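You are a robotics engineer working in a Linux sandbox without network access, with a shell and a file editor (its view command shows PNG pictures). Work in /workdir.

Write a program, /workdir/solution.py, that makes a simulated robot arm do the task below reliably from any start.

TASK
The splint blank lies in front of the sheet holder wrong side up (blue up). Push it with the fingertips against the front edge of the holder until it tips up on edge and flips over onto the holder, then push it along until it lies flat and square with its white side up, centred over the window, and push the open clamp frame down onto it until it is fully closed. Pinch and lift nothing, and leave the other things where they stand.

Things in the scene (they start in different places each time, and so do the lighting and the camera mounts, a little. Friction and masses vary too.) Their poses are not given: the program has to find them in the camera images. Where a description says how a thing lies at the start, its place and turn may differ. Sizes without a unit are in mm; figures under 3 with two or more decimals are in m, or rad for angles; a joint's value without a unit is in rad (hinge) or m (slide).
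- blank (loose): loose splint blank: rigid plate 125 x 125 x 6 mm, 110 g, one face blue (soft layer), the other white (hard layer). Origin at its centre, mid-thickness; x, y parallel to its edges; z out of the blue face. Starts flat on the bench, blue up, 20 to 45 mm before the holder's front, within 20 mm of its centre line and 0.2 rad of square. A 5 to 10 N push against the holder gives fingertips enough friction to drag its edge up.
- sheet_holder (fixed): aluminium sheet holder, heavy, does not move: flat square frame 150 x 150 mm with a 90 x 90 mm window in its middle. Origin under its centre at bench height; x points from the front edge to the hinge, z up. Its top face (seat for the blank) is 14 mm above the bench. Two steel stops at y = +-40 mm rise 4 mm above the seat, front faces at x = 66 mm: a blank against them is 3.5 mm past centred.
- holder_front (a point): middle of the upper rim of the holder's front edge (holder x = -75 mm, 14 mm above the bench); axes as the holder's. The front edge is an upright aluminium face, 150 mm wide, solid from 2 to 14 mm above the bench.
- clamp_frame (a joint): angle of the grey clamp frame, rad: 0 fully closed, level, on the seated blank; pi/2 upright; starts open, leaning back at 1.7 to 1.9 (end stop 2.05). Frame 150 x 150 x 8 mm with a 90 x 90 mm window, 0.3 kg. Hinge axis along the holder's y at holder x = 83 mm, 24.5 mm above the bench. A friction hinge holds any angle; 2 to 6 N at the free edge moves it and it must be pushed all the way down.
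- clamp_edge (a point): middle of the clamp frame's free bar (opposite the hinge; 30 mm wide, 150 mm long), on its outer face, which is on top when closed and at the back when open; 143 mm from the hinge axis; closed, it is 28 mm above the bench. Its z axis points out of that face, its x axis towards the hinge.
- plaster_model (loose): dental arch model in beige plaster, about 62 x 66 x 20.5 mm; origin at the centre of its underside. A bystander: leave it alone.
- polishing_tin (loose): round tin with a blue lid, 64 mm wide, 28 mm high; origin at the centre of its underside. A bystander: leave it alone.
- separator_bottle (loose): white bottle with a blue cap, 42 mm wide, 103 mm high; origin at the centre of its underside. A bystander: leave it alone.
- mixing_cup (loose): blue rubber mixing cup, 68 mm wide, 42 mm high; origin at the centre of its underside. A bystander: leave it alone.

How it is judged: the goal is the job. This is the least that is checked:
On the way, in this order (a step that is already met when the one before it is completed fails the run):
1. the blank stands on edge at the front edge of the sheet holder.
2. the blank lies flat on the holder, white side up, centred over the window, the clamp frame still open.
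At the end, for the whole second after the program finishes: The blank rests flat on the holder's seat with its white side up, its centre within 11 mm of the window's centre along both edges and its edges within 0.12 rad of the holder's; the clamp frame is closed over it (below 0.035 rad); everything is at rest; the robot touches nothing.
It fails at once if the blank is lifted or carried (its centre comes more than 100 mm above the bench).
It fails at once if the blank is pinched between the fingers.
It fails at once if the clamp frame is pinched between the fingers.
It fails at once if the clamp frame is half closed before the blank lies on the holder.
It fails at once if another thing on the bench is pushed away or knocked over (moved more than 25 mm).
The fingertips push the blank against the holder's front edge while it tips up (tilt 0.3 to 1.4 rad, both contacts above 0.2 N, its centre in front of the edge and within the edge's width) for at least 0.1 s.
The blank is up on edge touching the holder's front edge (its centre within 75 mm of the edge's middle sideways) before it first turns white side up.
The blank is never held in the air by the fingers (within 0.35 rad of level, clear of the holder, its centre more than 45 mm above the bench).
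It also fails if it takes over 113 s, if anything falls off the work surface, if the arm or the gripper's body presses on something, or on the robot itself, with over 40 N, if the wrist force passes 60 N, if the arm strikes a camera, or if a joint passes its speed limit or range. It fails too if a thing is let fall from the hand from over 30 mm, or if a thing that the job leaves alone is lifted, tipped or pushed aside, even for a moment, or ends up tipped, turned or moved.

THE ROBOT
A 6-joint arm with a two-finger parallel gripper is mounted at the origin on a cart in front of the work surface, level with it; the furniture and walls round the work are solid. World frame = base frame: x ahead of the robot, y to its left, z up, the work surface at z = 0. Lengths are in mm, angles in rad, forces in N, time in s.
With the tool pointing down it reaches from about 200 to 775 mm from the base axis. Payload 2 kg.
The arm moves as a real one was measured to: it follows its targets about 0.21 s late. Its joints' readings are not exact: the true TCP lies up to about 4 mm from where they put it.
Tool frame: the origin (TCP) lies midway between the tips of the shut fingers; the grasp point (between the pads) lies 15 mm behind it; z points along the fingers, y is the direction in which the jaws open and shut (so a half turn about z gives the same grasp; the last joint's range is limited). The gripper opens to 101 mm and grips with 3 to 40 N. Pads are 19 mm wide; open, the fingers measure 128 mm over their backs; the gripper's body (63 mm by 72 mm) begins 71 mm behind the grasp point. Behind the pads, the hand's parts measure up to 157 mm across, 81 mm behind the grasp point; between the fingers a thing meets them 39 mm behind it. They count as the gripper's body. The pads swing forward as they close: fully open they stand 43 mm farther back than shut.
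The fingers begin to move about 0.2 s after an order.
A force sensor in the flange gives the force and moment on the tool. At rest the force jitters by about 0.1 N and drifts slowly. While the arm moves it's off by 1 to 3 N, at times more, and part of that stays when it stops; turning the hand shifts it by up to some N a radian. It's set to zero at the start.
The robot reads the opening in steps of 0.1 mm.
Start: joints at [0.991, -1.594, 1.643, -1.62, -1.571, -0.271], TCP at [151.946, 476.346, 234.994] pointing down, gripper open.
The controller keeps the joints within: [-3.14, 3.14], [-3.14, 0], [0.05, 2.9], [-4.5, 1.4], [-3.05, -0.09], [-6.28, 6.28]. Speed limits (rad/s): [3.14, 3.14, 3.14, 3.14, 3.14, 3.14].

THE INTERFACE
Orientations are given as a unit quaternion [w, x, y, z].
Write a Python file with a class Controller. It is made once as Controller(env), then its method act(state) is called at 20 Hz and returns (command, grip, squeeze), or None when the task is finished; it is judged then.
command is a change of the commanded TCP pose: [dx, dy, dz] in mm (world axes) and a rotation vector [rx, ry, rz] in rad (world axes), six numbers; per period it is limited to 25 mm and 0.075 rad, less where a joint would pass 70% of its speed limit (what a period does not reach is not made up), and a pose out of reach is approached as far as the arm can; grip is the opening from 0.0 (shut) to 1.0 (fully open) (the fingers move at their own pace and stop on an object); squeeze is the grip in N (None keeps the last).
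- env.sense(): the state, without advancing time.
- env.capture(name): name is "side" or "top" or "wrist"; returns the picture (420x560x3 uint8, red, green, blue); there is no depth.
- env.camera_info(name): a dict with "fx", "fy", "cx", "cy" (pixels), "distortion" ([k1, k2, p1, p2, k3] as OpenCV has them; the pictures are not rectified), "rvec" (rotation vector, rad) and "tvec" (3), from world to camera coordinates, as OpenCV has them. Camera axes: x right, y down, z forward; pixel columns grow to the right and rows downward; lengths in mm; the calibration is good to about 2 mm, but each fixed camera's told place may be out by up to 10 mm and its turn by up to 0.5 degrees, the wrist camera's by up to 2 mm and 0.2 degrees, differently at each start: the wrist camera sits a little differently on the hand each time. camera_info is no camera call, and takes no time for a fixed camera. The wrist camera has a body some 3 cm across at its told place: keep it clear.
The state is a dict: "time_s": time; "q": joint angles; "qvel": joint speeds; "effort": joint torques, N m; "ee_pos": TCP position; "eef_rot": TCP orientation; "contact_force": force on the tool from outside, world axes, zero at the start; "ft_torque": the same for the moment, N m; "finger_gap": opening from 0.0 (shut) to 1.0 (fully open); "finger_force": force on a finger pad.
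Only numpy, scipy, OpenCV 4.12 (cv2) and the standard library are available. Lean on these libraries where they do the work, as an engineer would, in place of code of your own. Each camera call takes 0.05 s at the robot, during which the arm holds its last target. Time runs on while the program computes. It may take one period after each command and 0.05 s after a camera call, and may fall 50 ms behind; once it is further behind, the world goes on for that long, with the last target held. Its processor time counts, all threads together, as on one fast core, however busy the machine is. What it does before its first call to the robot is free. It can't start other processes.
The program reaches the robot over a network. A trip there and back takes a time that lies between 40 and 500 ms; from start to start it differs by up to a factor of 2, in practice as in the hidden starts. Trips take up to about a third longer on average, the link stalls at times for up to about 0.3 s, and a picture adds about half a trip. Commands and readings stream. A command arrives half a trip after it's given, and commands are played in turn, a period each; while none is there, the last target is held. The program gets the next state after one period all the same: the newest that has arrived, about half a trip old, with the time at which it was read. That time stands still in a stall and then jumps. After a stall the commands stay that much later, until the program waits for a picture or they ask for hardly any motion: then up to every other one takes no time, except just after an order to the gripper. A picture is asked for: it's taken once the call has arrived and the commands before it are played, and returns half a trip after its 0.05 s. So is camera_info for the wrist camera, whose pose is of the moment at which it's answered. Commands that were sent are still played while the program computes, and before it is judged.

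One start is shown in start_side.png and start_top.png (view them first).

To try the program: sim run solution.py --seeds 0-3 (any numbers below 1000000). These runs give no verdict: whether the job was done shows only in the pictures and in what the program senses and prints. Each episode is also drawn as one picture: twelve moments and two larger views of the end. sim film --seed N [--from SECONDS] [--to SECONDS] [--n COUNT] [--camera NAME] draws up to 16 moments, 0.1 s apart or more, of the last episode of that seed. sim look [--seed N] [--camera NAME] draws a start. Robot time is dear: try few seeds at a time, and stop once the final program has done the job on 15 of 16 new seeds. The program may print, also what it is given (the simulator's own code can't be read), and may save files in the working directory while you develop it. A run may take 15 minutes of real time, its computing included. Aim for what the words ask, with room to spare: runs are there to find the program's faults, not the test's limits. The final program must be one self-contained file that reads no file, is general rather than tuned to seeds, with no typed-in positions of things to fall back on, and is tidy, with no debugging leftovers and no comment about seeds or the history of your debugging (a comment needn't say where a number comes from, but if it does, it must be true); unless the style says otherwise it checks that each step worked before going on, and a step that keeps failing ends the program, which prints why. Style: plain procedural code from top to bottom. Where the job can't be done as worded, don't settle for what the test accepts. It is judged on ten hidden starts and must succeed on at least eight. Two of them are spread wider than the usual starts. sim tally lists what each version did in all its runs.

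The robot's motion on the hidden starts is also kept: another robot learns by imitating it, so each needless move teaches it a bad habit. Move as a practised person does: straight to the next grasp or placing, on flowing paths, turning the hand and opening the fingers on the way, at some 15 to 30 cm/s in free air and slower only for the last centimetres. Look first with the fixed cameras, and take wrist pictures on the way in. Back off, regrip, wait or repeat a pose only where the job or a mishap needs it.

View /workdir/start_side.png

View /workdir/start_top.png

```bash
cd /workdir; ls -la; sim --help; sim run --help; sim look --help; sim film --help; nproc; python3 -c "import matplotlib; print(matplotlib.__version__)"; python3 -c "import mujoco"
```

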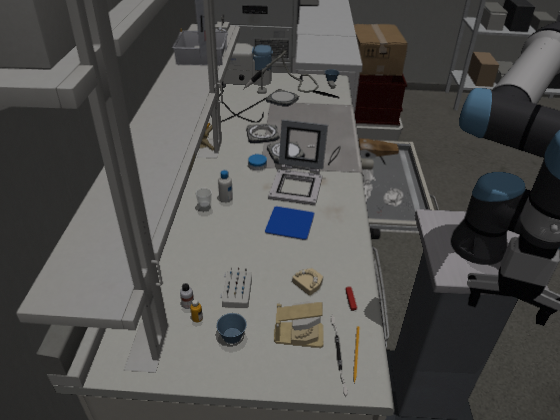

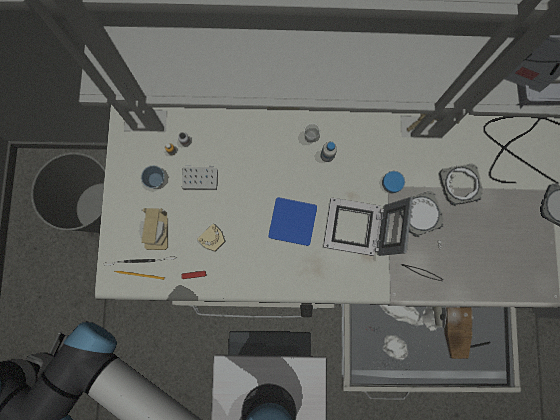

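```text
total 672
drwxr-xr-x  3 agent agent   4096 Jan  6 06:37 .
drwxr-xr-x 23 root  root    4096 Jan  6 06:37 ..
drwxr-xr-x  2 agent agent   4096 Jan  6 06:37 pics
-rw-r--r--  1 agent agent 269289 Jan  1  1970 start_side.png
-rw-r--r--  1 agent agent 402546 Jan  1  1970 start_top.png
usage: sim [-h] {run,look,film,tally} ...

positional arguments:
  {run,look,film,tally}

options:
  -h, --help            show this help message and exit
usage: sim run [-h] [--seeds SEEDS] [--film] program

positional arguments:
  program

options:
  -h, --help     show this help message and exit
  --seeds SEEDS
  --film
usage: sim look [-h] [--seed SEED] [--camera CAMERA]

options:
  -h, --help       show this help message and exit
  --seed SEED
  --camera CAMERA
usage: sim film [-h] [--seed SEED] [--from START] [--to STOP] [--n N]
                [--camera CAMERA]

options:
  -h, --help       show this help message and exit
  --seed SEED
  --from START
  --to STOP
  --n N
  --camera CAMERA
4
Traceback (most recent call last):
  File "<string>", line 1, in <module>
    import matplotlib; print(matplotlib.__version__)
    ^^^^^^^^^^^^^^^^^
ModuleNotFoundError: No module named 'matplotlib'
```

```bash
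cd /workdir; ls pics; python3 -c "import mujoco; print(mujoco.__version__)"; pip list 2>/dev/null; sim tally; for s in 1 2 3; do for c in top side wrist; do sim look --seed $s --camera $c; done; done
```

```text
3.10.0
no runs yet
picture: /workdir/pics/look_1.png
picture: /workdir/pics/look_2.png
picture: /workdir/pics/look_3.png
picture: /workdir/pics/look_4.png
picture: /workdir/pics/look_5.png
picture: /workdir/pics/look_6.png
picture: /workdir/pics/look_7.png
picture: /workdir/pics/look_8.png
picture: /workdir/pics/look_9.png
```

```bash
cd /workdir; python3 -c "
import cv2,numpy as np
im=[cv2.imread(f'pics/look_{i}.png') for i in range(1,10)]
print([i.shape for i in im])
cv2.imwrite('m.png',np.vstack([np.hstack(im[i:i+3]) for i in (0,3,6)]))"
```

View /workdir/m.png

```text
[(420, 560, 3), (420, 560, 3), (420, 560, 3), (420, 560, 3), (420, 560, 3), (420, 560, 3), (420, 560, 3), (420, 560, 3), (420, 560, 3)]
```

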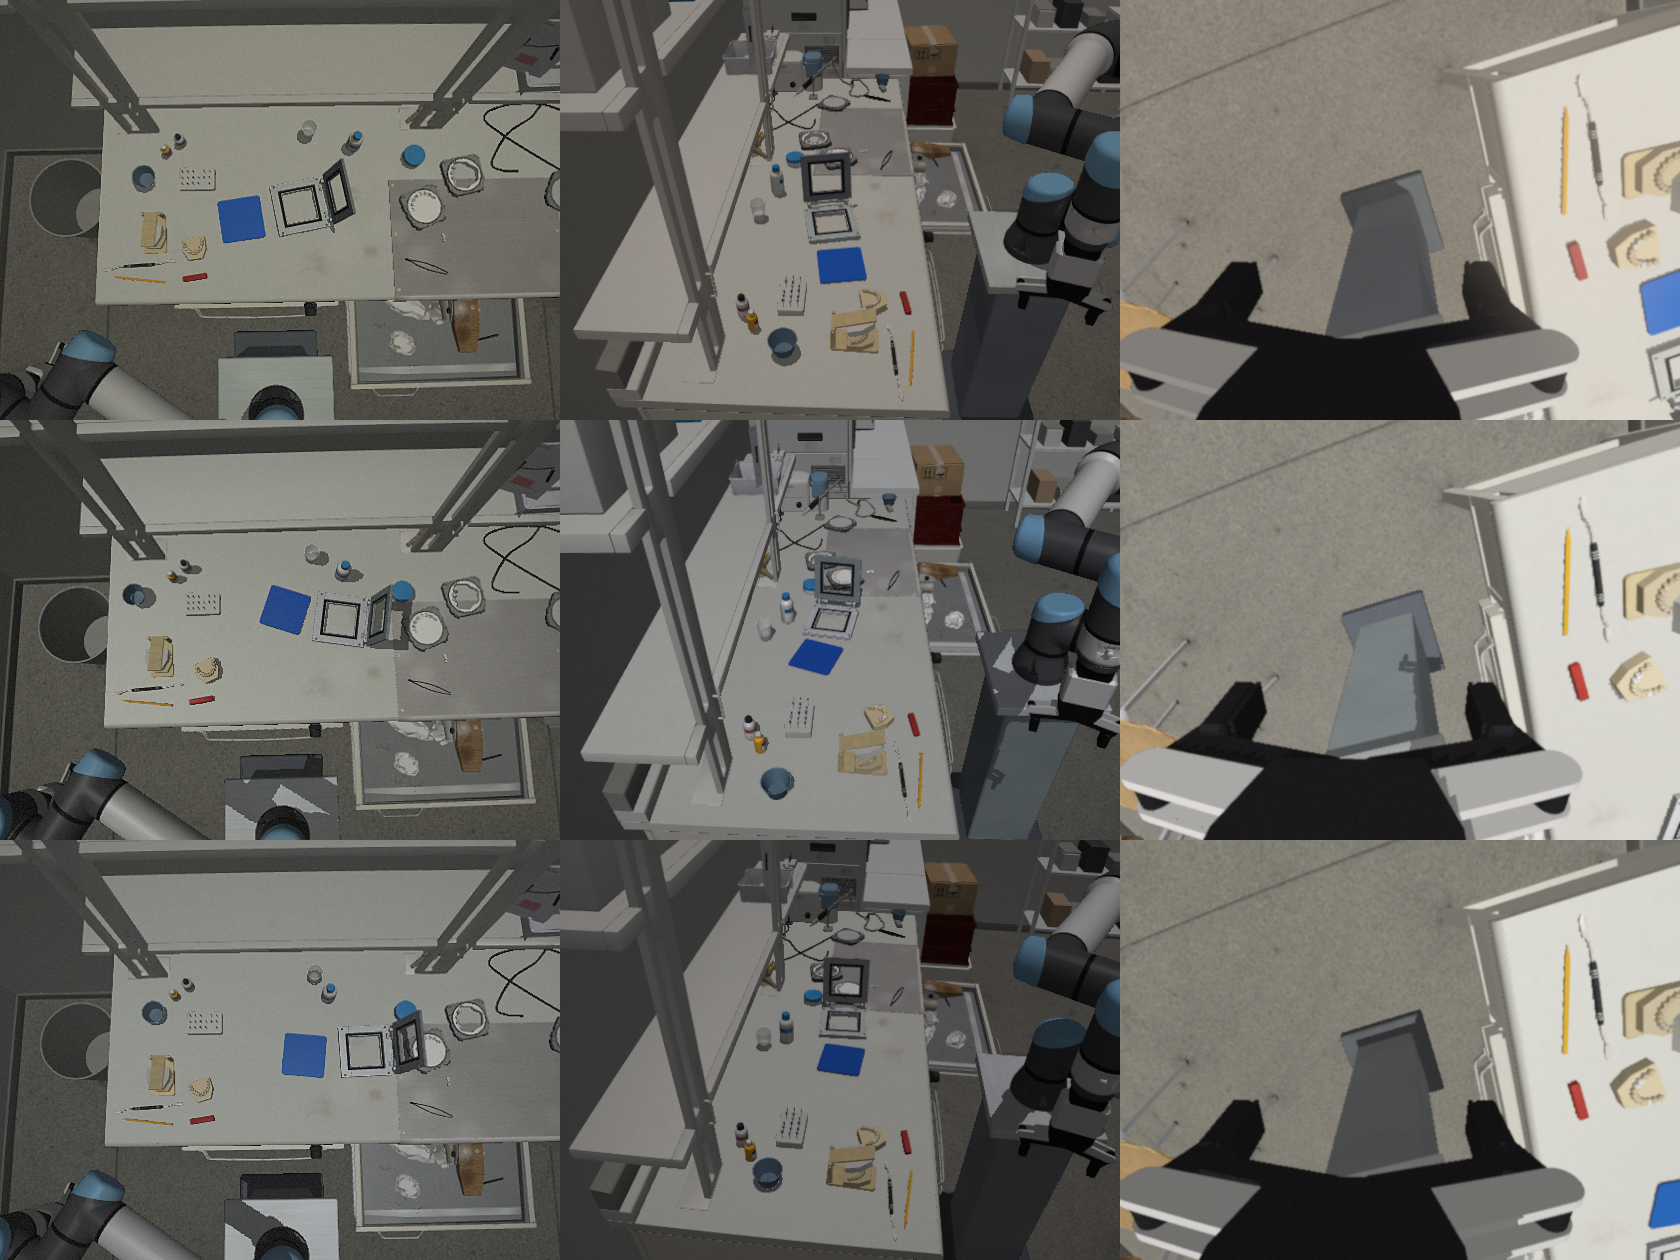

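```bash
cd /workdir; mkdir -p d; cat > probe1.py <<'E'
import numpy as np, cv2, pickle, time
from scipy.spatial.transform import Rotation as Rot
class Controller:
    def __init__(s, env):
        s.env=env; s.g=s.run(); next(s.g)
    def act(s, st):
        try: return s.g.send(st)
        except StopIteration: return None
    def run(s):
        env=s.env
        st=yield
        print(st)
        shots=[]
        def shot(n):
            im=env.capture(n); ci=env.camera_info(n); ss=env.sense()
            shots.append((n,im,ci,ss)); print(n,ss['time_s'],ss['ee_pos'],ss['finger_gap'])
        for n in ('top','side','wrist'):
            shot(n); print(shots[-1][2])
        im,ci=shots[0][1:3]
        b=im.astype(int); m=((b[...,2]-b[...,0]>50)&(b[...,2]-b[...,1]>35)).astype(np.uint8)
        n,l,stt,c=cv2.connectedComponentsWithStats(m); k=1+np.argmax(stt[1:,4])
        K=np.array([[ci['fx'],0,ci['cx']],[0,ci['fy'],ci['cy']],[0,0,1]])
        u=cv2.undistortPoints(c[k].reshape(1,1,2),K,np.array(ci['distortion'])).ravel()
        R=cv2.Rodrigues(np.array(ci['rvec'],float))[0]; C=-R.T@np.array(ci['tvec']); d=R.T@np.r_[u,1]
        B=C+d*(6-C[2])/d[2]; print('blank',B)
        P=np.array(st['ee_pos'],float); q=st['eef_rot']; Rc=Rot.from_quat([*q[1:],q[0]])
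        print(Rc.as_matrix())
        log=[]
        def go(p,rv,T,g):
            nonlocal P,st
            n=int(T*20); p0=P.copy(); sp=0
            for i in range(1,n+1):
                a=i/n; a=a*a*(3-2*a)
                pn=p0+(p-p0)*a
                st=yield (np.r_[pn-P,np.array(rv)*(a-sp)],g,None)
                P=pn; sp=a; log.append((P.copy(),st))
            for i in range(14):
                st=yield (np.zeros(6),g,None); log.append((P.copy(),st))
        # turn so that tool y is along world x, half a turn round
        y=Rc.as_matrix()[:,1]; a=np.arctan2(y[1],y[0]); a=(a+np.pi/2)%np.pi-np.pi/2
        rz=-a-np.pi
        print('rz',rz)
        yield from go(B+[0,60,200],[0,0,rz],4,1.0)
        print(st['q'])
        shot('wrist');shot('side')
        yield from go(B+[0,80,120],[0,0,0],1,0.6)
        shot('wrist');shot('side')
        yield from go(B+[0,80,50],[0,0,0],1,0.3)
        shot('wrist');shot('side')
        yield from go(B+[0,-60,120],[0,0,0],1.5,0.0)
        shot('wrist');shot('side')
        pickle.dump((shots,log),open('d/probe1.pkl','wb'))
E
sim run probe1.py --seeds 1
```

```text
seed 1: ran (17.19 s)
  peaks (forces smoothed over 0.04 s; joint_speed as a share of its limit): {'wrist_N': 0.37, 'joint_speed': 0.22}
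  printed:
    {'time_s': 0.0, 'q': array([ 0.990708, -1.593888,  1.6434  , -1.620312, -1.5708  , -0.271296]), 'qvel': array([-0.00063821,  0.0002345 , -0.00232419,  0.0006496 ,  0.00096845,
            0.00183921]), 'effort': array([ 4.74256643e-03, -2.16761527e+01, -2.25040945e+01, -2.39530036e+00,
            7.69264825e-03,  4.00537134e-03]), 'ee_pos': array([151.94448359, 476.35166027, 234.98928687]), 'eef_rot': array([1.07257825e-06, 8.07436780e-01, 5.89954106e-01, 2.36554301e-06]), 'contact_force': array([0., 0., 0.]), 'ft_torque': array([0.0071569 , 0.00477099, 0.0026968 ]), 'finger_force': 0.0, 'finger_gap': 0.9994940476190475}
    top 0.2667 [151.94585752 476.35375692 235.00674621] 0.9994940476190475
    {'fx': 487.08605755057783, 'fy': 487.08605755057783, 'cx': 278.5154233409684, 'cy': 209.6749279154768, 'distortion': array([-0.03887071,  0.        ,  0.        ,  0.        ,  0.        ]), 'rvec': array([ 2.11094932, -2.15105347,  0.18933715]), 'tvec': array([   5.19681935,  550.62616978, 1326.08172141])}
    side 0.6333 [151.94795848 476.34966151 234.99398514] 0.9994940476190475
    {'fx': 486.43862369425335, 'fy': 486.43862369425335, 'cx': 277.28510066963565, 'cy': 206.9804744656688, 'distortion': array([-0.05397471,  0.        ,  0.        ,  0.        ,  0.        ]), 'rvec': array([ 0.0424018 , -2.80831088,  1.36557028]), 'tvec': array([ 550.31907052,  112.73993623, 1385.41611694])}
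    wrist 1.275 [151.94835211 476.34701734 234.9776082 ] 0.9994940476190475
    {'fx': 318.6990325353819, 'fy': 318.6990325353819, 'cx': 276.6465011675783, 'cy': 209.44851579725417, 'distortion': array([-0.03844344,  0.        ,  0.        ,  0.        ,  0.        ]), 'rvec': array([-2.68552729,  0.41782547,  0.09067709]), 'tvec': array([-16.32382905, 372.187931  , 618.19904443])}
    blank [533.14002794 104.31442706   6.        ]
    [[ 3.03908307e-01  9.52701286e-01  5.08559676e-06]
     [ 9.52701286e-01 -3.03908307e-01  1.05904536e-06]
     [ 2.55450898e-06  4.52320189e-06 -1.00000000e+00]]
    rz -2.8328003267823716
    [ 0.056532 -1.44786   1.563648 -1.686588 -1.570776  1.62672 ]
    wrist 6.65 [533.13330665 164.32333906 206.00424511] 0.9994940476190475
    side 7.0583 [533.1374758  164.30654821 206.0042451 ] 0.9994940476190475
    wrist 9.4083 [533.14985521 184.30931354 126.01088939] 0.6002083333333333
    side 9.8 [533.13955555 184.30318353 126.01149756] 0.6002083333333333
    wrist 12.1333 [533.15234466 184.30294164  56.016205  ] 0.2994642857142857
    side 12.5333 [533.15290636 184.30040926  56.00962941] 0.2994642857142857
    wrist 15.3917 [533.15184961  44.3090236  126.01139171] -0.0
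    side 15.775 [533.15250274  44.30709639 126.01408592] -0.0
seed 1 drawn, picture: /workdir/pics/film_1_1.png
1 run
```

```bash
cd /workdir; python3 -c "
import cv2,numpy as np,pickle
from scipy.spatial.transform import Rotation as Rot
np.set_printoptions(precision=3,suppress=True)
shots,log=pickle.load(open('d/probe1.pkl','rb'))
w=[s[1][...,::-1] for s in shots[3::2]]
cv2.imwrite('m.png',cv2.resize(np.vstack([np.hstack(w[:2]),np.hstack(w[2:])]),None,fx=1.6,fy=1.6,interpolation=cv2.INTER_CUBIC))
for n,im,ci,st in shots:
    R=cv2.Rodrigues(ci['rvec'])[0];C=-R.T@ci['tvec'];q=st['eef_rot'];T=Rot.from_quat([*q[1:],q[0]]).as_matrix()
    print(n,C, T.T@(C-st['ee_pos']) if n=='wrist' else '', (T.T@R.T).ravel() if n=='wrist' else '')
for P,st in log[70:130]: print(st['time_s'],P,st['ee_pos'],st['contact_force'],st['finger_gap'])
"
```

View /workdir/m.png

View /workdir/pics/film_1_1.png

```text
top [ 311.629    0.389 1401.64 ]  
side [ 512.26  1037.362  946.788]  
wrist [196.309 561.874 408.314] [  94.96    16.27  -173.339] [ 0.    -0.91  -0.414  1.     0.     0.     0.    -0.414  0.91 ]
wrist [516.868  69.345 379.325] [  94.977   16.266 -173.321] [ 0.    -0.91  -0.415  1.     0.     0.     0.    -0.415  0.91 ]
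side [ 512.26  1037.362  946.788]  
wrist [516.868  89.345 299.325] [  94.967   16.281 -173.313] [ 0.    -0.91  -0.415  1.     0.     0.    -0.    -0.415  0.91 ]
side [ 512.26  1037.362  946.788]  
wrist [516.868  89.345 229.325] [  94.961   16.279 -173.308] [ 0.    -0.91  -0.415  1.     0.     0.    -0.    -0.415  0.91 ]
side [ 512.26  1037.362  946.788]  
wrist [516.868 -50.655 299.324] [  94.964   16.278 -173.314] [ 0.    -0.91  -0.415  1.     0.     0.    -0.    -0.415  0.91 ]
side [ 512.26  1037.362  946.788]  
4.8333 [519.752 175.274 207.018] [482.539 206.096 209.919] [-6.849  4.977  0.417] 0.9994940476190475
4.8833 [522.467 173.051 206.812] [487.421 202.062 209.543] [-6.846  4.688 -0.05 ] 0.9994940476190475
4.8917 [524.895 171.063 206.627] [488.215 201.404 209.482] [-6.763  5.152 -0.321] 0.9994940476190475
4.9833 [527.029 169.317 206.465] [496.584 194.5   208.847] [-7.764  4.04   1.121] 0.9994940476190475
5.025 [528.859 167.819 206.326] [500.137 191.578 208.555] [-6.859  5.22  -0.143] 0.9994940476190475
5.0833 [530.376 166.577 206.21 ] [504.845 187.697 208.192] [-7.242  6.645  0.186] 0.9994940476190475
5.125 [531.572 165.598 206.119] [508.019 185.067 207.947] [-5.99   5.327  0.6  ] 0.9994940476190475
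5.175 [532.437 164.89  206.053] [511.598 182.102 207.661] [-6.857  5.221 -0.059] 0.9994940476190475
5.2417 [532.963 164.459 206.013] [515.957 178.504 207.332] [-6.722  6.537 -0.731] 0.9994940476190475
5.275 [533.14  164.314 206.   ] [517.964 176.84  207.155] [-5.684  5.585 -0.155] 0.9994940476190475
5.3167 [533.14  164.314 206.   ] [520.307 174.916 206.978] [-6.621  6.075  0.816] 0.9994940476190475
5.3833 [533.14  164.314 206.   ] [523.652 172.169 206.748] [-6.615  5.804 -0.421] 0.9994940476190475
5.425 [533.14  164.314 206.   ] [525.463 170.655 206.64 ] [-6.502  5.876 -0.734] 0.9994940476190475
5.475 [533.14  164.314 206.   ] [527.374 169.065 206.451] [-6.435  6.306 -0.402] 0.9994940476190475
5.525 [533.14  164.314 206.   ] [528.969 167.757 206.296] [-5.661  6.242  0.445] 0.9994940476190475
5.5833 [533.14  164.314 206.   ] [530.444 166.536 206.19 ] [-6.506  6.317  0.16 ] 0.9994940476190475
5.6333 [533.14  164.314 206.   ] [531.366 165.776 206.132] [-6.022  6.594  0.195] 0.9994940476190475
5.6833 [533.14  164.314 206.   ] [531.963 165.271 206.045] [-6.307  6.587 -0.065] 0.9994940476190475
5.7333 [533.14  164.314 206.   ] [532.39  164.893 206.02 ] [-6.37   6.717  0.39 ] 0.9994940476190475
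5.775 [533.14  164.314 206.   ] [532.629 164.735 206.024] [-6.568  6.637  0.259] 0.9994940476190475
5.8333 [533.14  164.314 206.   ] [532.852 164.557 206.011] [-6.252  6.203  0.175] 0.9994940476190475
5.8833 [533.14  164.314 206.   ] [532.943 164.461 205.983] [-6.559  6.465 -0.063] 0.9994940476190475
5.9167 [533.14  164.314 206.   ] [533.001 164.44  205.992] [-6.595  6.137 -0.022] 0.9994940476190475
5.975 [533.14  164.314 206.   ] [533.056 164.388 206.008] [-6.948  6.624  0.16 ] 0.9994940476190475
7.1083 [533.14  164.459 205.42 ] [533.134 164.317 206.017] [-6.628  6.869  0.293] 0.9994940476190475
7.15 [533.14  164.874 203.76 ] [533.151 164.32  206.001] [-6.668  6.452  0.278] 0.9994940476190475
7.1833 [533.14  165.529 201.14 ] [533.138 164.328 205.992] [-6.986  6.271 -0.044] 0.9994940476190475
7.25 [533.14  166.394 197.68 ] [533.141 164.294 206.   ] [-7.025  6.554  0.173] 0.9994940476190475
7.3083 [533.14  167.439 193.5  ] [533.159 164.316 206.024] [-6.626  6.848  0.553] 0.9994940476190475
7.3417 [533.14  168.634 188.72 ] [533.123 164.312 205.989] [-6.688  6.989  0.027] 0.9994940476190475
7.3917 [533.14  169.949 183.46 ] [533.136 164.318 205.988] [-6.857  6.393  0.09 ] 0.9994940476190475
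7.4667 [533.14  171.354 177.84 ] [533.146 164.446 205.71 ] [-6.728  6.325  0.592] 0.9994940476190475
7.5167 [533.14  172.819 171.98 ] [533.195 164.596 205.055] [-6.944  6.464  0.933] 0.9994940476190475
7.5667 [533.14  174.314 166.   ] [533.239 164.901 203.807] [-6.77   6.359  0.451] 0.9738988095238095
7.6167 [533.14  175.809 160.02 ] [533.22  165.371 201.763] [-6.644  6.565 -0.191] 0.9380654761904761
7.6667 [533.14  177.274 154.16 ] [533.272 166.028 199.121] [-6.04   5.48   0.524] 0.8945535714285713
7.7083 [533.14  178.679 148.54 ] [533.292 166.744 196.381] [-5.786  6.408  0.831] 0.8510416666666667
7.7583 [533.14  179.994 143.28 ] [533.302 167.726 192.477] [-5.884  5.407  1.465] 0.7908928571428572
7.8167 [533.14  181.189 138.5  ] [533.305 168.962 187.372] [-6.923  6.281  1.512] 0.711547619047619
7.8583 [533.14  182.234 134.32 ] [533.33  169.978 183.47 ] [-6.21   5.964  0.056] 0.6501190476190476
7.9083 [533.14  183.099 130.86 ] [533.378 171.209 178.403] [-6.452  5.996  0.436] 0.6014880952380952
7.975 [533.14  183.754 128.24 ] [533.363 173.015 171.2  ] [-5.602  6.682  0.675] 0.6002083333333333
8.0 [533.14  184.169 126.58 ] [533.371 173.724 168.429] [-6.474  6.791  0.635] 0.6002083333333333
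8.05 [533.14  184.314 126.   ] [533.371 175.121 162.807] [-7.002  7.303 -0.36 ] 0.6002083333333333
8.1167 [533.14  184.314 126.   ] [533.35  176.975 155.418] [-6.343  6.582  0.562] 0.6002083333333333
8.15 [533.14  184.314 126.   ] [533.349 177.841 151.86 ] [-5.886  6.171  0.345] 0.6002083333333333
8.2167 [533.14  184.314 126.   ] [533.296 179.548 145.117] [-6.027  7.156 -1.409] 0.6002083333333333
8.275 [533.14  184.314 126.   ] [533.255 180.838 139.863] [-6.74   6.031  0.058] 0.6002083333333333
8.3167 [533.14  184.314 126.   ] [533.201 181.633 136.602] [-6.467  6.083 -0.28 ] 0.6002083333333333
8.3667 [533.14  184.314 126.   ] [533.153 182.429 133.35 ] [-6.867  6.294  0.718] 0.6002083333333333
8.4167 [533.14  184.314 126.   ] [533.119 183.078 130.88 ] [-6.092  6.65   0.141] 0.6002083333333333
8.4667 [533.14  184.314 126.   ] [533.146 183.516 129.183] [-6.225  6.333  0.03 ] 0.6002083333333333
8.525 [533.14  184.314 126.   ] [533.097 183.833 127.868] [-6.255  6.629 -0.235] 0.6002083333333333
8.575 [533.14  184.314 126.   ] [533.095 184.004 127.152] [-6.229  6.062 -0.083] 0.6002083333333333
8.6167 [533.14  184.314 126.   ] [533.116 184.099 126.792] [-6.424  6.561  0.078] 0.6002083333333333
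8.65 [533.14  184.314 126.   ] [533.133 184.156 126.587] [-6.342  6.45   0.047] 0.6002083333333333
8.6833 [533.14  184.314 126.   ] [533.124 184.203 126.427] [-6.341  6.39   0.158] 0.6002083333333333
8.725 [533.14  184.314 126.   ] [533.116 184.231 126.269] [-6.136  6.514  0.092] 0.6002083333333333
9.8417 [533.14  184.314 125.493] [533.138 184.315 125.997] [-6.405  6.553  0.575] 0.6002083333333333
9.875 [533.14  184.314 124.04 ] [533.14  184.323 126.007] [-6.355  6.724  0.604] 0.6002083333333333
```

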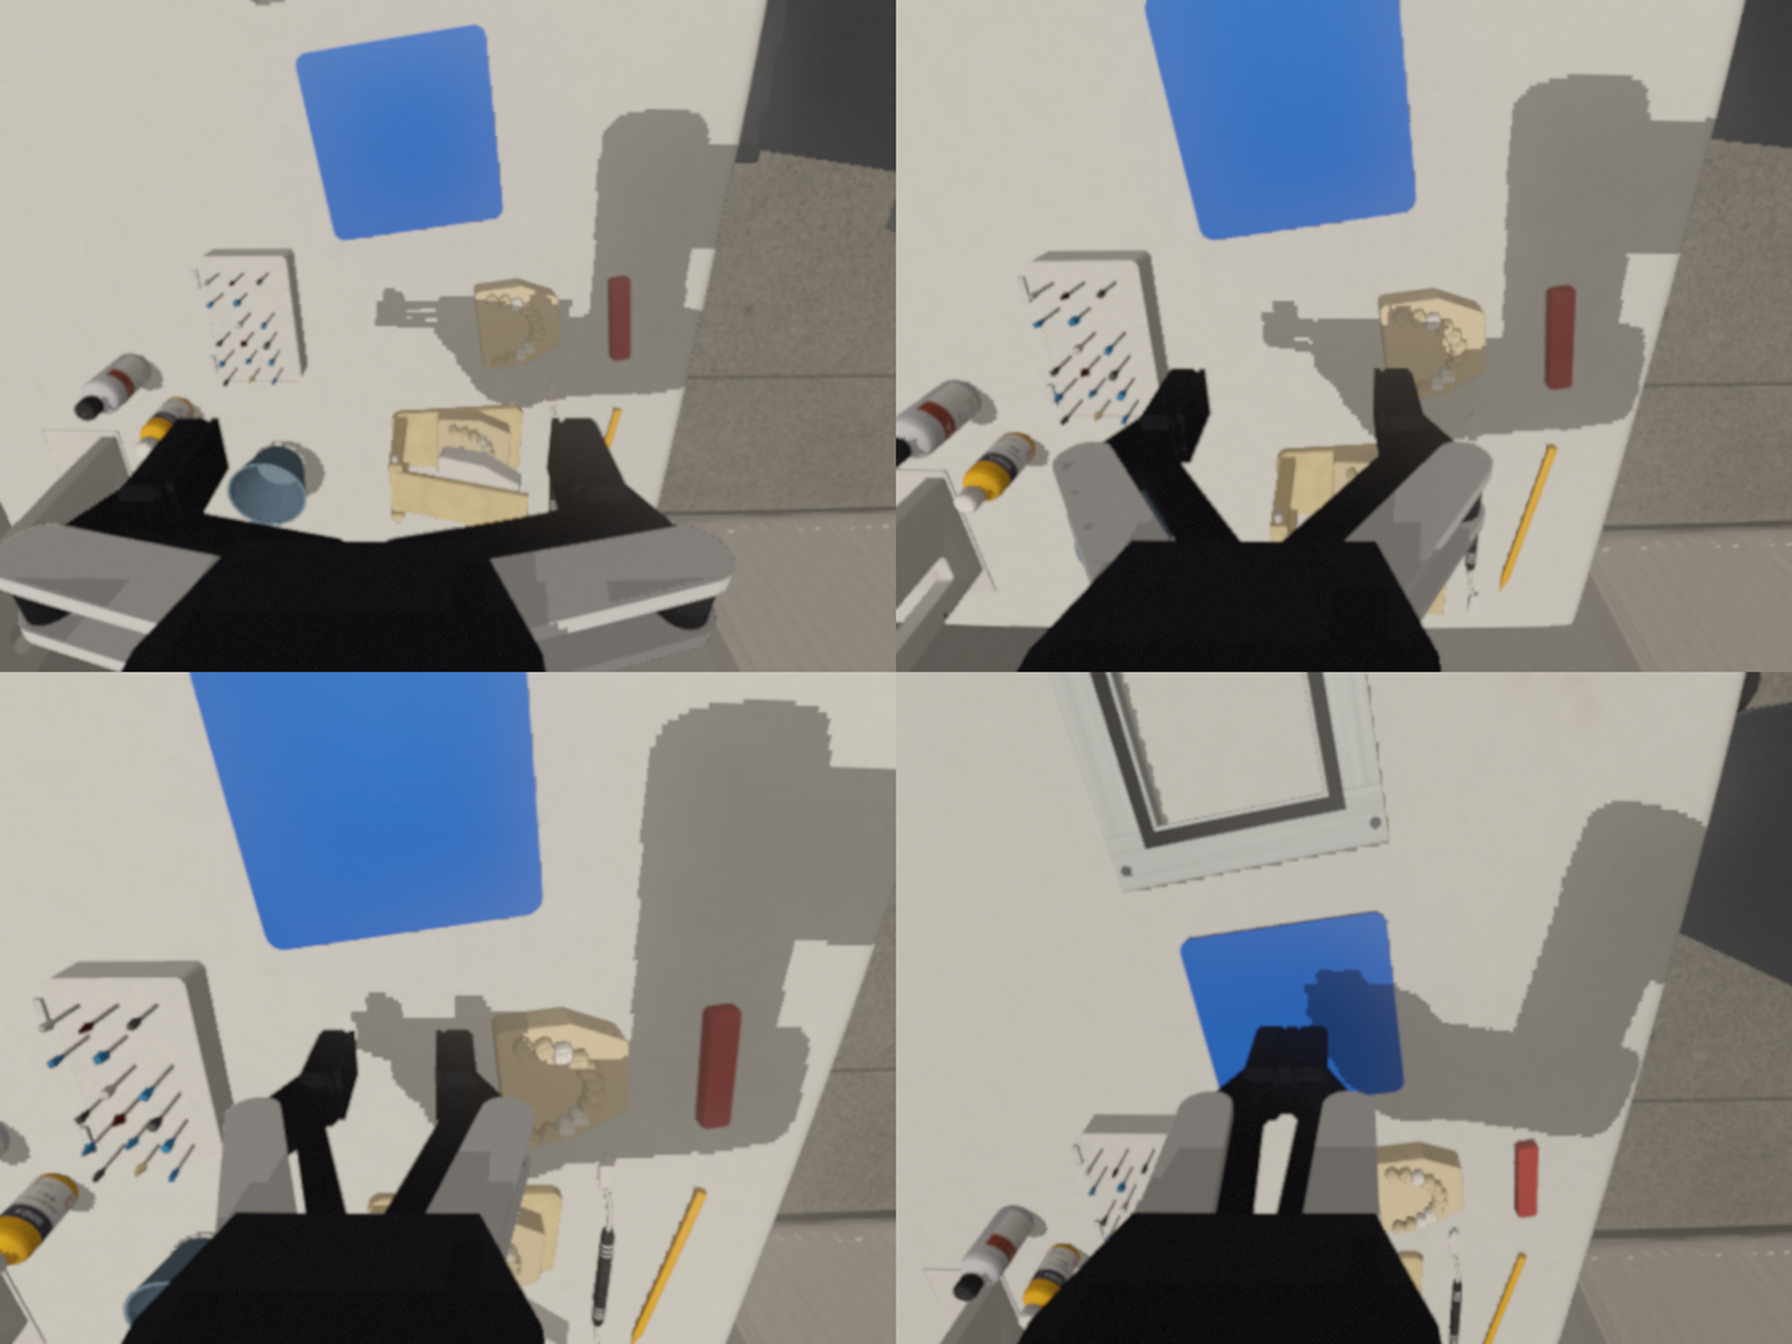

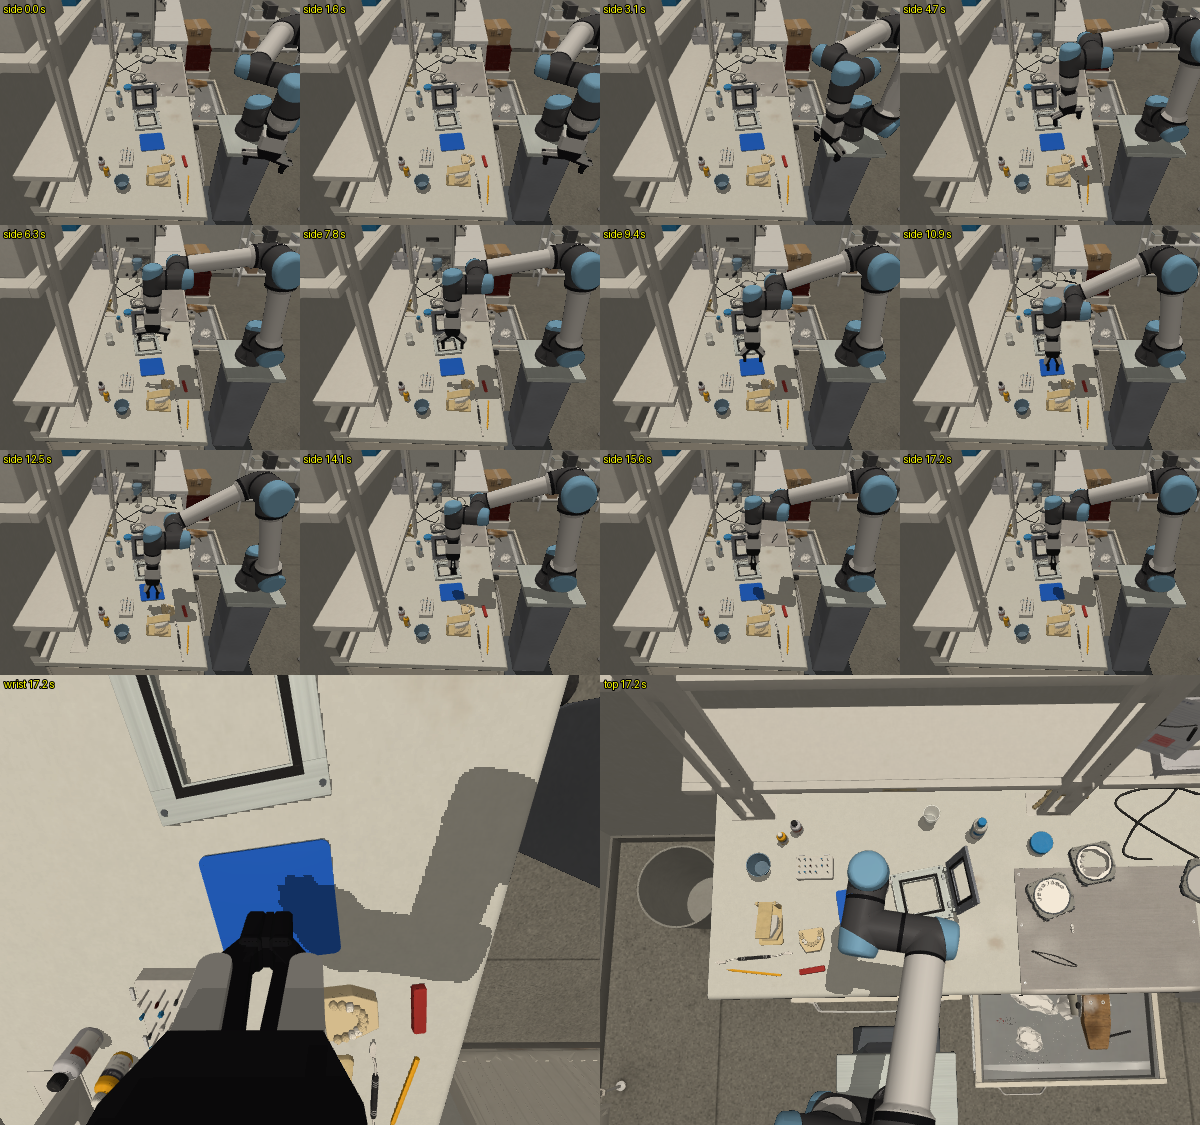

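```bash
cd /workdir; cat > u.py <<'E'
import cv2,numpy as np,pickle
np.set_printoptions(precision=3,suppress=True,linewidth=200)
def proj(ci,P):
    R=cv2.Rodrigues(np.array(ci['rvec'],float))[0]; c=P@R.T+ci['tvec']; u=c[...,:2]/c[...,2:]
    r2=(u**2).sum(-1,keepdims=True); u=u*(1+ci['distortion'][0]*r2)
    return u*[ci['fx'],ci['fy']]+[ci['cx'],ci['cy']]
def ortho(im,ci,c,yaw,z,w,h,s):
    a,b=np.meshgrid(np.arange(-w,w,s),-np.arange(-h,h,s))
    P=np.stack([c[0]+a*np.cos(yaw)-b*np.sin(yaw),c[1]+a*np.sin(yaw)+b*np.cos(yaw),0*a+z],-1)
    uv=proj(ci,P).astype(np.float32)
    return cv2.remap(im,uv[...,0],uv[...,1],cv2.INTER_CUBIC)
E
python3 -c "
from u import *
shots,log=pickle.load(open('d/probe1.pkl','rb'))
o=[ortho(shots[i][1],shots[i][2],(562,-65),-np.pi/2+0.2,14,140,110,1/3)[...,::-1] for i in (9,0,1)]
f=cv2.resize(shots[5][1][190:330,60:420,::-1],(840,327),interpolation=cv2.INTER_CUBIC);f=(255*(f/255.)**.45).astype(np.uint8)
g=cv2.resize(shots[7][1][190:330,100:460,::-1],(840,333),interpolation=cv2.INTER_CUBIC);g=(255*(g/255.)**.45).astype(np.uint8)
cv2.imwrite('m.png',np.vstack([np.hstack(o[:2]),np.hstack([o[2],np.vstack([f,g])])]))
"
```

View /workdir/m.png

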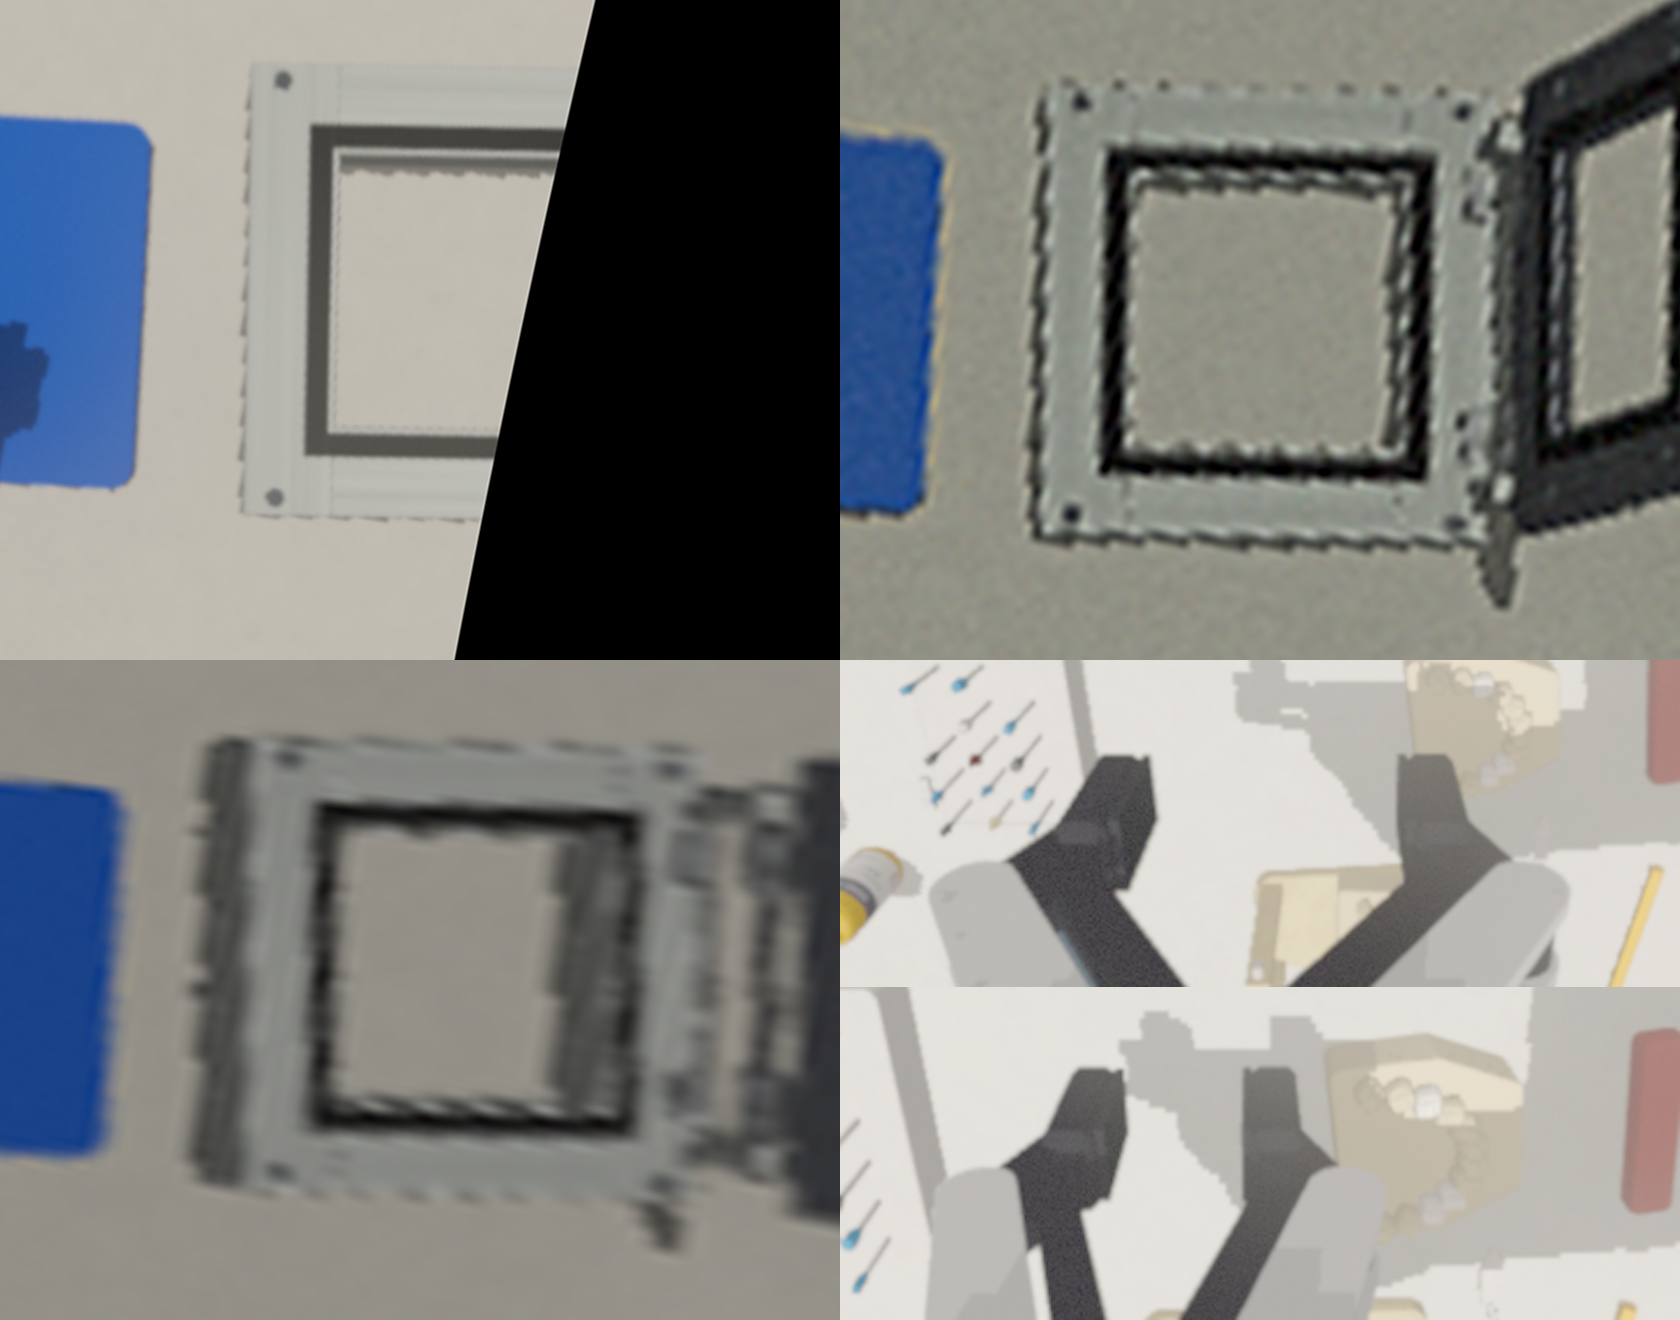

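```bash
cd /workdir; cat > vis.py <<'E'
import cv2
import numpy as np
from scipy.ndimage import map_coordinates
from scipy.optimize import least_squares
from scipy.spatial.transform import Rotation

BLANK, THICK, SEAT = 125.0, 6.0, 14.0
GASKET_OUT, GASKET_IN = 55.0, 47.5

def wrap(angle, period):
    return (angle + period / 2) % period - period / 2

def place(pose, x, y, z):
    x, y, z = np.broadcast_arrays(x, y, z)
    c, s = np.cos(pose[2]), np.sin(pose[2])
    return np.stack([pose[0] + c * x - s * y, pose[1] + s * x + c * y, z], -1).astype(float)

def local(pose, point):
    c, s = np.cos(pose[2]), np.sin(pose[2])
    dx, dy = point[0] - pose[0], point[1] - pose[1]
    return np.array([c * dx + s * dy, c * dy - s * dx])

def project(cam, points):
    p = Rotation.from_rotvec(cam["rvec"]).apply(points.reshape(-1, 3)) + cam["tvec"]
    u = p[:, :2] / p[:, 2:]
    u *= 1 + cam["distortion"][0] * np.sum(u * u, 1, keepdims=True)
    return (u * [cam["fx"], cam["fy"]] + [cam["cx"], cam["cy"]]).reshape(*points.shape[:-1], 2)

def eye(cam):
    return -Rotation.from_rotvec(cam["rvec"]).inv().apply(cam["tvec"])

def unproject(cam, pixels, z):
    matrix = np.array([[cam["fx"], 0, cam["cx"]], [0, cam["fy"], cam["cy"]], [0, 0, 1]])
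    u = cv2.undistortPoints(pixels.astype(float).reshape(-1, 1, 2), matrix, np.asarray(cam["distortion"]))[:, 0]
    rays = Rotation.from_rotvec(cam["rvec"]).inv().apply(np.c_[u, np.ones(len(u))])
    return eye(cam) + rays * (z - eye(cam)[2]) / rays[:, 2:]

def sample(image, cam, points):
    uv = project(cam, points)
    return map_coordinates(image, [uv[..., 1], uv[..., 0]], order=1, mode="nearest")

def blueness(picture):
    r, g, b = cv2.split(picture.astype(np.float32))
    return (b - r) / (b + r + 20)

def log_grey(picture):
    return np.log(picture.astype(np.float32).mean(2) + 10)

def fit_square(image, cam, pose, half, z, reach, min_step):
    """image is higher inside the square than outside"""
    along = np.linspace(-half + 12, half - 12, 24)
    across = np.arange(-reach, reach + 0.01, 0.25)
    pts, sides, steps = [], [], []
    for k in range(4):
        side = (pose[0], pose[1], pose[2] + k * np.pi / 2)
        prof = sample(image, cam, place(side, half + across, along[:, None], z))
        drop = prof[:, :-8] - prof[:, 8:]
        for a, d in zip(along, drop):
            if d.max() > min_step:
                i = d.argmax(); w = np.clip(d - 0.5 * d.max(), 0, None) * (abs(np.arange(len(d)) - i) < 12)
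                pts.append(place(side, half + w @ across[4:-4] / w.sum(), a, z)); sides.append(k)
    pts, sides = np.array(pts), np.array(sides)
    def res(p):
        a = p[2] + sides * np.pi / 2
        return (pts[:, 0] - p[0]) * np.cos(a) + (pts[:, 1] - p[1]) * np.sin(a) - p[3]
    f = least_squares(res, [*pose, half], loss="cauchy", f_scale=0.5)
    return f.x, np.bincount(sides[abs(f.fun) < 1.2], minlength=4), np.median(abs(f.fun))

def find_blank(picture, cam):
    mask = (blueness(picture) > 0.25).astype(np.uint8)
    for c in sorted(cv2.findContours(mask, cv2.RETR_EXTERNAL, cv2.CHAIN_APPROX_NONE)[0], key=len, reverse=True)[:12]:
        outline = unproject(cam, c, THICK)[:, :2].astype(np.float32)
        centre, size, deg = cv2.minAreaRect(outline)
        if max(abs(np.array(size) - BLANK)) < 14 and cv2.contourArea(outline) > 0.85 * size[0] * size[1]:
            return np.array([*centre, np.radians(deg)])

def find_holder(picture, cam, blank):
    grey = log_grey(picture)
    step = 2.5
    t = np.arange(-70, 70.1, step)
    d = np.maximum(abs(t), abs(t[:, None]))
    ring = np.clip((GASKET_OUT - GASKET_IN) / 2 / step + 0.5 - abs(d - (GASKET_OUT + GASKET_IN) / 2) / step, 0, 1)
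    best = (-1, None)
    xs, ys = np.arange(65, 285, step), np.arange(-135, 135, step)
    for k in range(4):
        for dy in np.arange(-0.42, 0.43, 0.06):
            pose = (blank[0], blank[1], blank[2] + k * np.pi / 2 + dy)
            view = sample(grey, cam, place(pose, xs, ys[:, None], SEAT))
            _, score, _, (i, j) = cv2.minMaxLoc(cv2.matchTemplate(view, -ring.astype(np.float32), cv2.TM_CCOEFF_NORMED))
            if score > best[0]:
                best = (score, np.array([*place(pose, xs[i] + 70, ys[j] + 70, 0)[:2], wrap(pose[2], 2 * np.pi)]))
    return best
E
cat > t1.py <<'E'
from u import *; from vis import *; import time
shots,log=pickle.load(open('d/probe1.pkl','rb'))
for i in (0,1,3):
    _,im,ci,_=shots[i]
    b=find_blank(im,ci); print(b, fit_square(blueness(im),ci,b,62.5,6,8,0.05))
    if i<2:
        t=time.time();s,h=find_holder(im,ci,b);print(time.time()-t,s,h,fit_square(-log_grey(im),ci,h,55,14,6,0.1))
_,im,ci,_=shots[9];print(fit_square(-log_grey(im),ci,h,55,14,15,0.2))
ci=shots[0][2]
for f in ['start_top.png','pics/look_4.png','pics/look_7.png']:
    im=cv2.imread(f)[...,::-1]; b=find_blank(im,ci); s,h=find_holder(im,ci,b);print(b,s,h,fit_square(-log_grey(im),ci,h,55,14,6,0.1))
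E
python3 t1.py
```

```text
[533.438 104.148   0.14 ] (array([533.424, 104.302,   0.141,  62.183]), array([24, 24, 24, 24]), np.float64(0.3320454111986386))
0.36006855964660645 0.8827168941497803 [567.672 -64.921  -1.371] (array([567.254, -66.311,  -1.392,  53.735]), array([23, 23, 20, 21]), np.float64(0.38920698735140746))
[538.748  91.256   0.144] (array([538.74 ,  91.323,   0.142,  61.86 ]), array([24, 20, 24, 16]), np.float64(0.38868952467936424))
0.34911322593688965 0.8215290307998657 [571.696 -80.632  -1.367] (array([572.426, -81.608,  -1.394,  53.786]), array([14, 24, 15, 24]), np.float64(0.4365604575527229))
[543.547  91.561   0.145] (array([543.664,  91.432,   0.145,  62.336]), array([24, 24, 24, 24]), np.float64(0.06937182658639074))
(array([577.616, -79.823,  -1.392,  55.092]), array([ 0, 21, 24, 16]), np.float64(0.06851841687578997))
[524.097 -45.218   1.359] 0.7899024486541748 [ 505.512 -215.103   -1.782] (array([ 505.245, -215.889,   -1.756,   53.297]), array([24, 24, 24, 24]), np.float64(0.4386603198244359))
[619.027 -24.108   1.238] 0.8137912154197693 [ 586.934 -183.584   -1.723] (array([ 585.448, -184.09 ,   -1.725,   52.731]), array([23, 24, 23, 23]), np.float64(0.32451884213782733))
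[541.79  -78.262   1.46 ] 0.8334110975265503 [ 550.87  -255.688   -1.562] (array([ 549.562, -254.629,   -1.543,   52.954]), array([24, 24, 24, 22]), np.float64(0.339883876745553))
```

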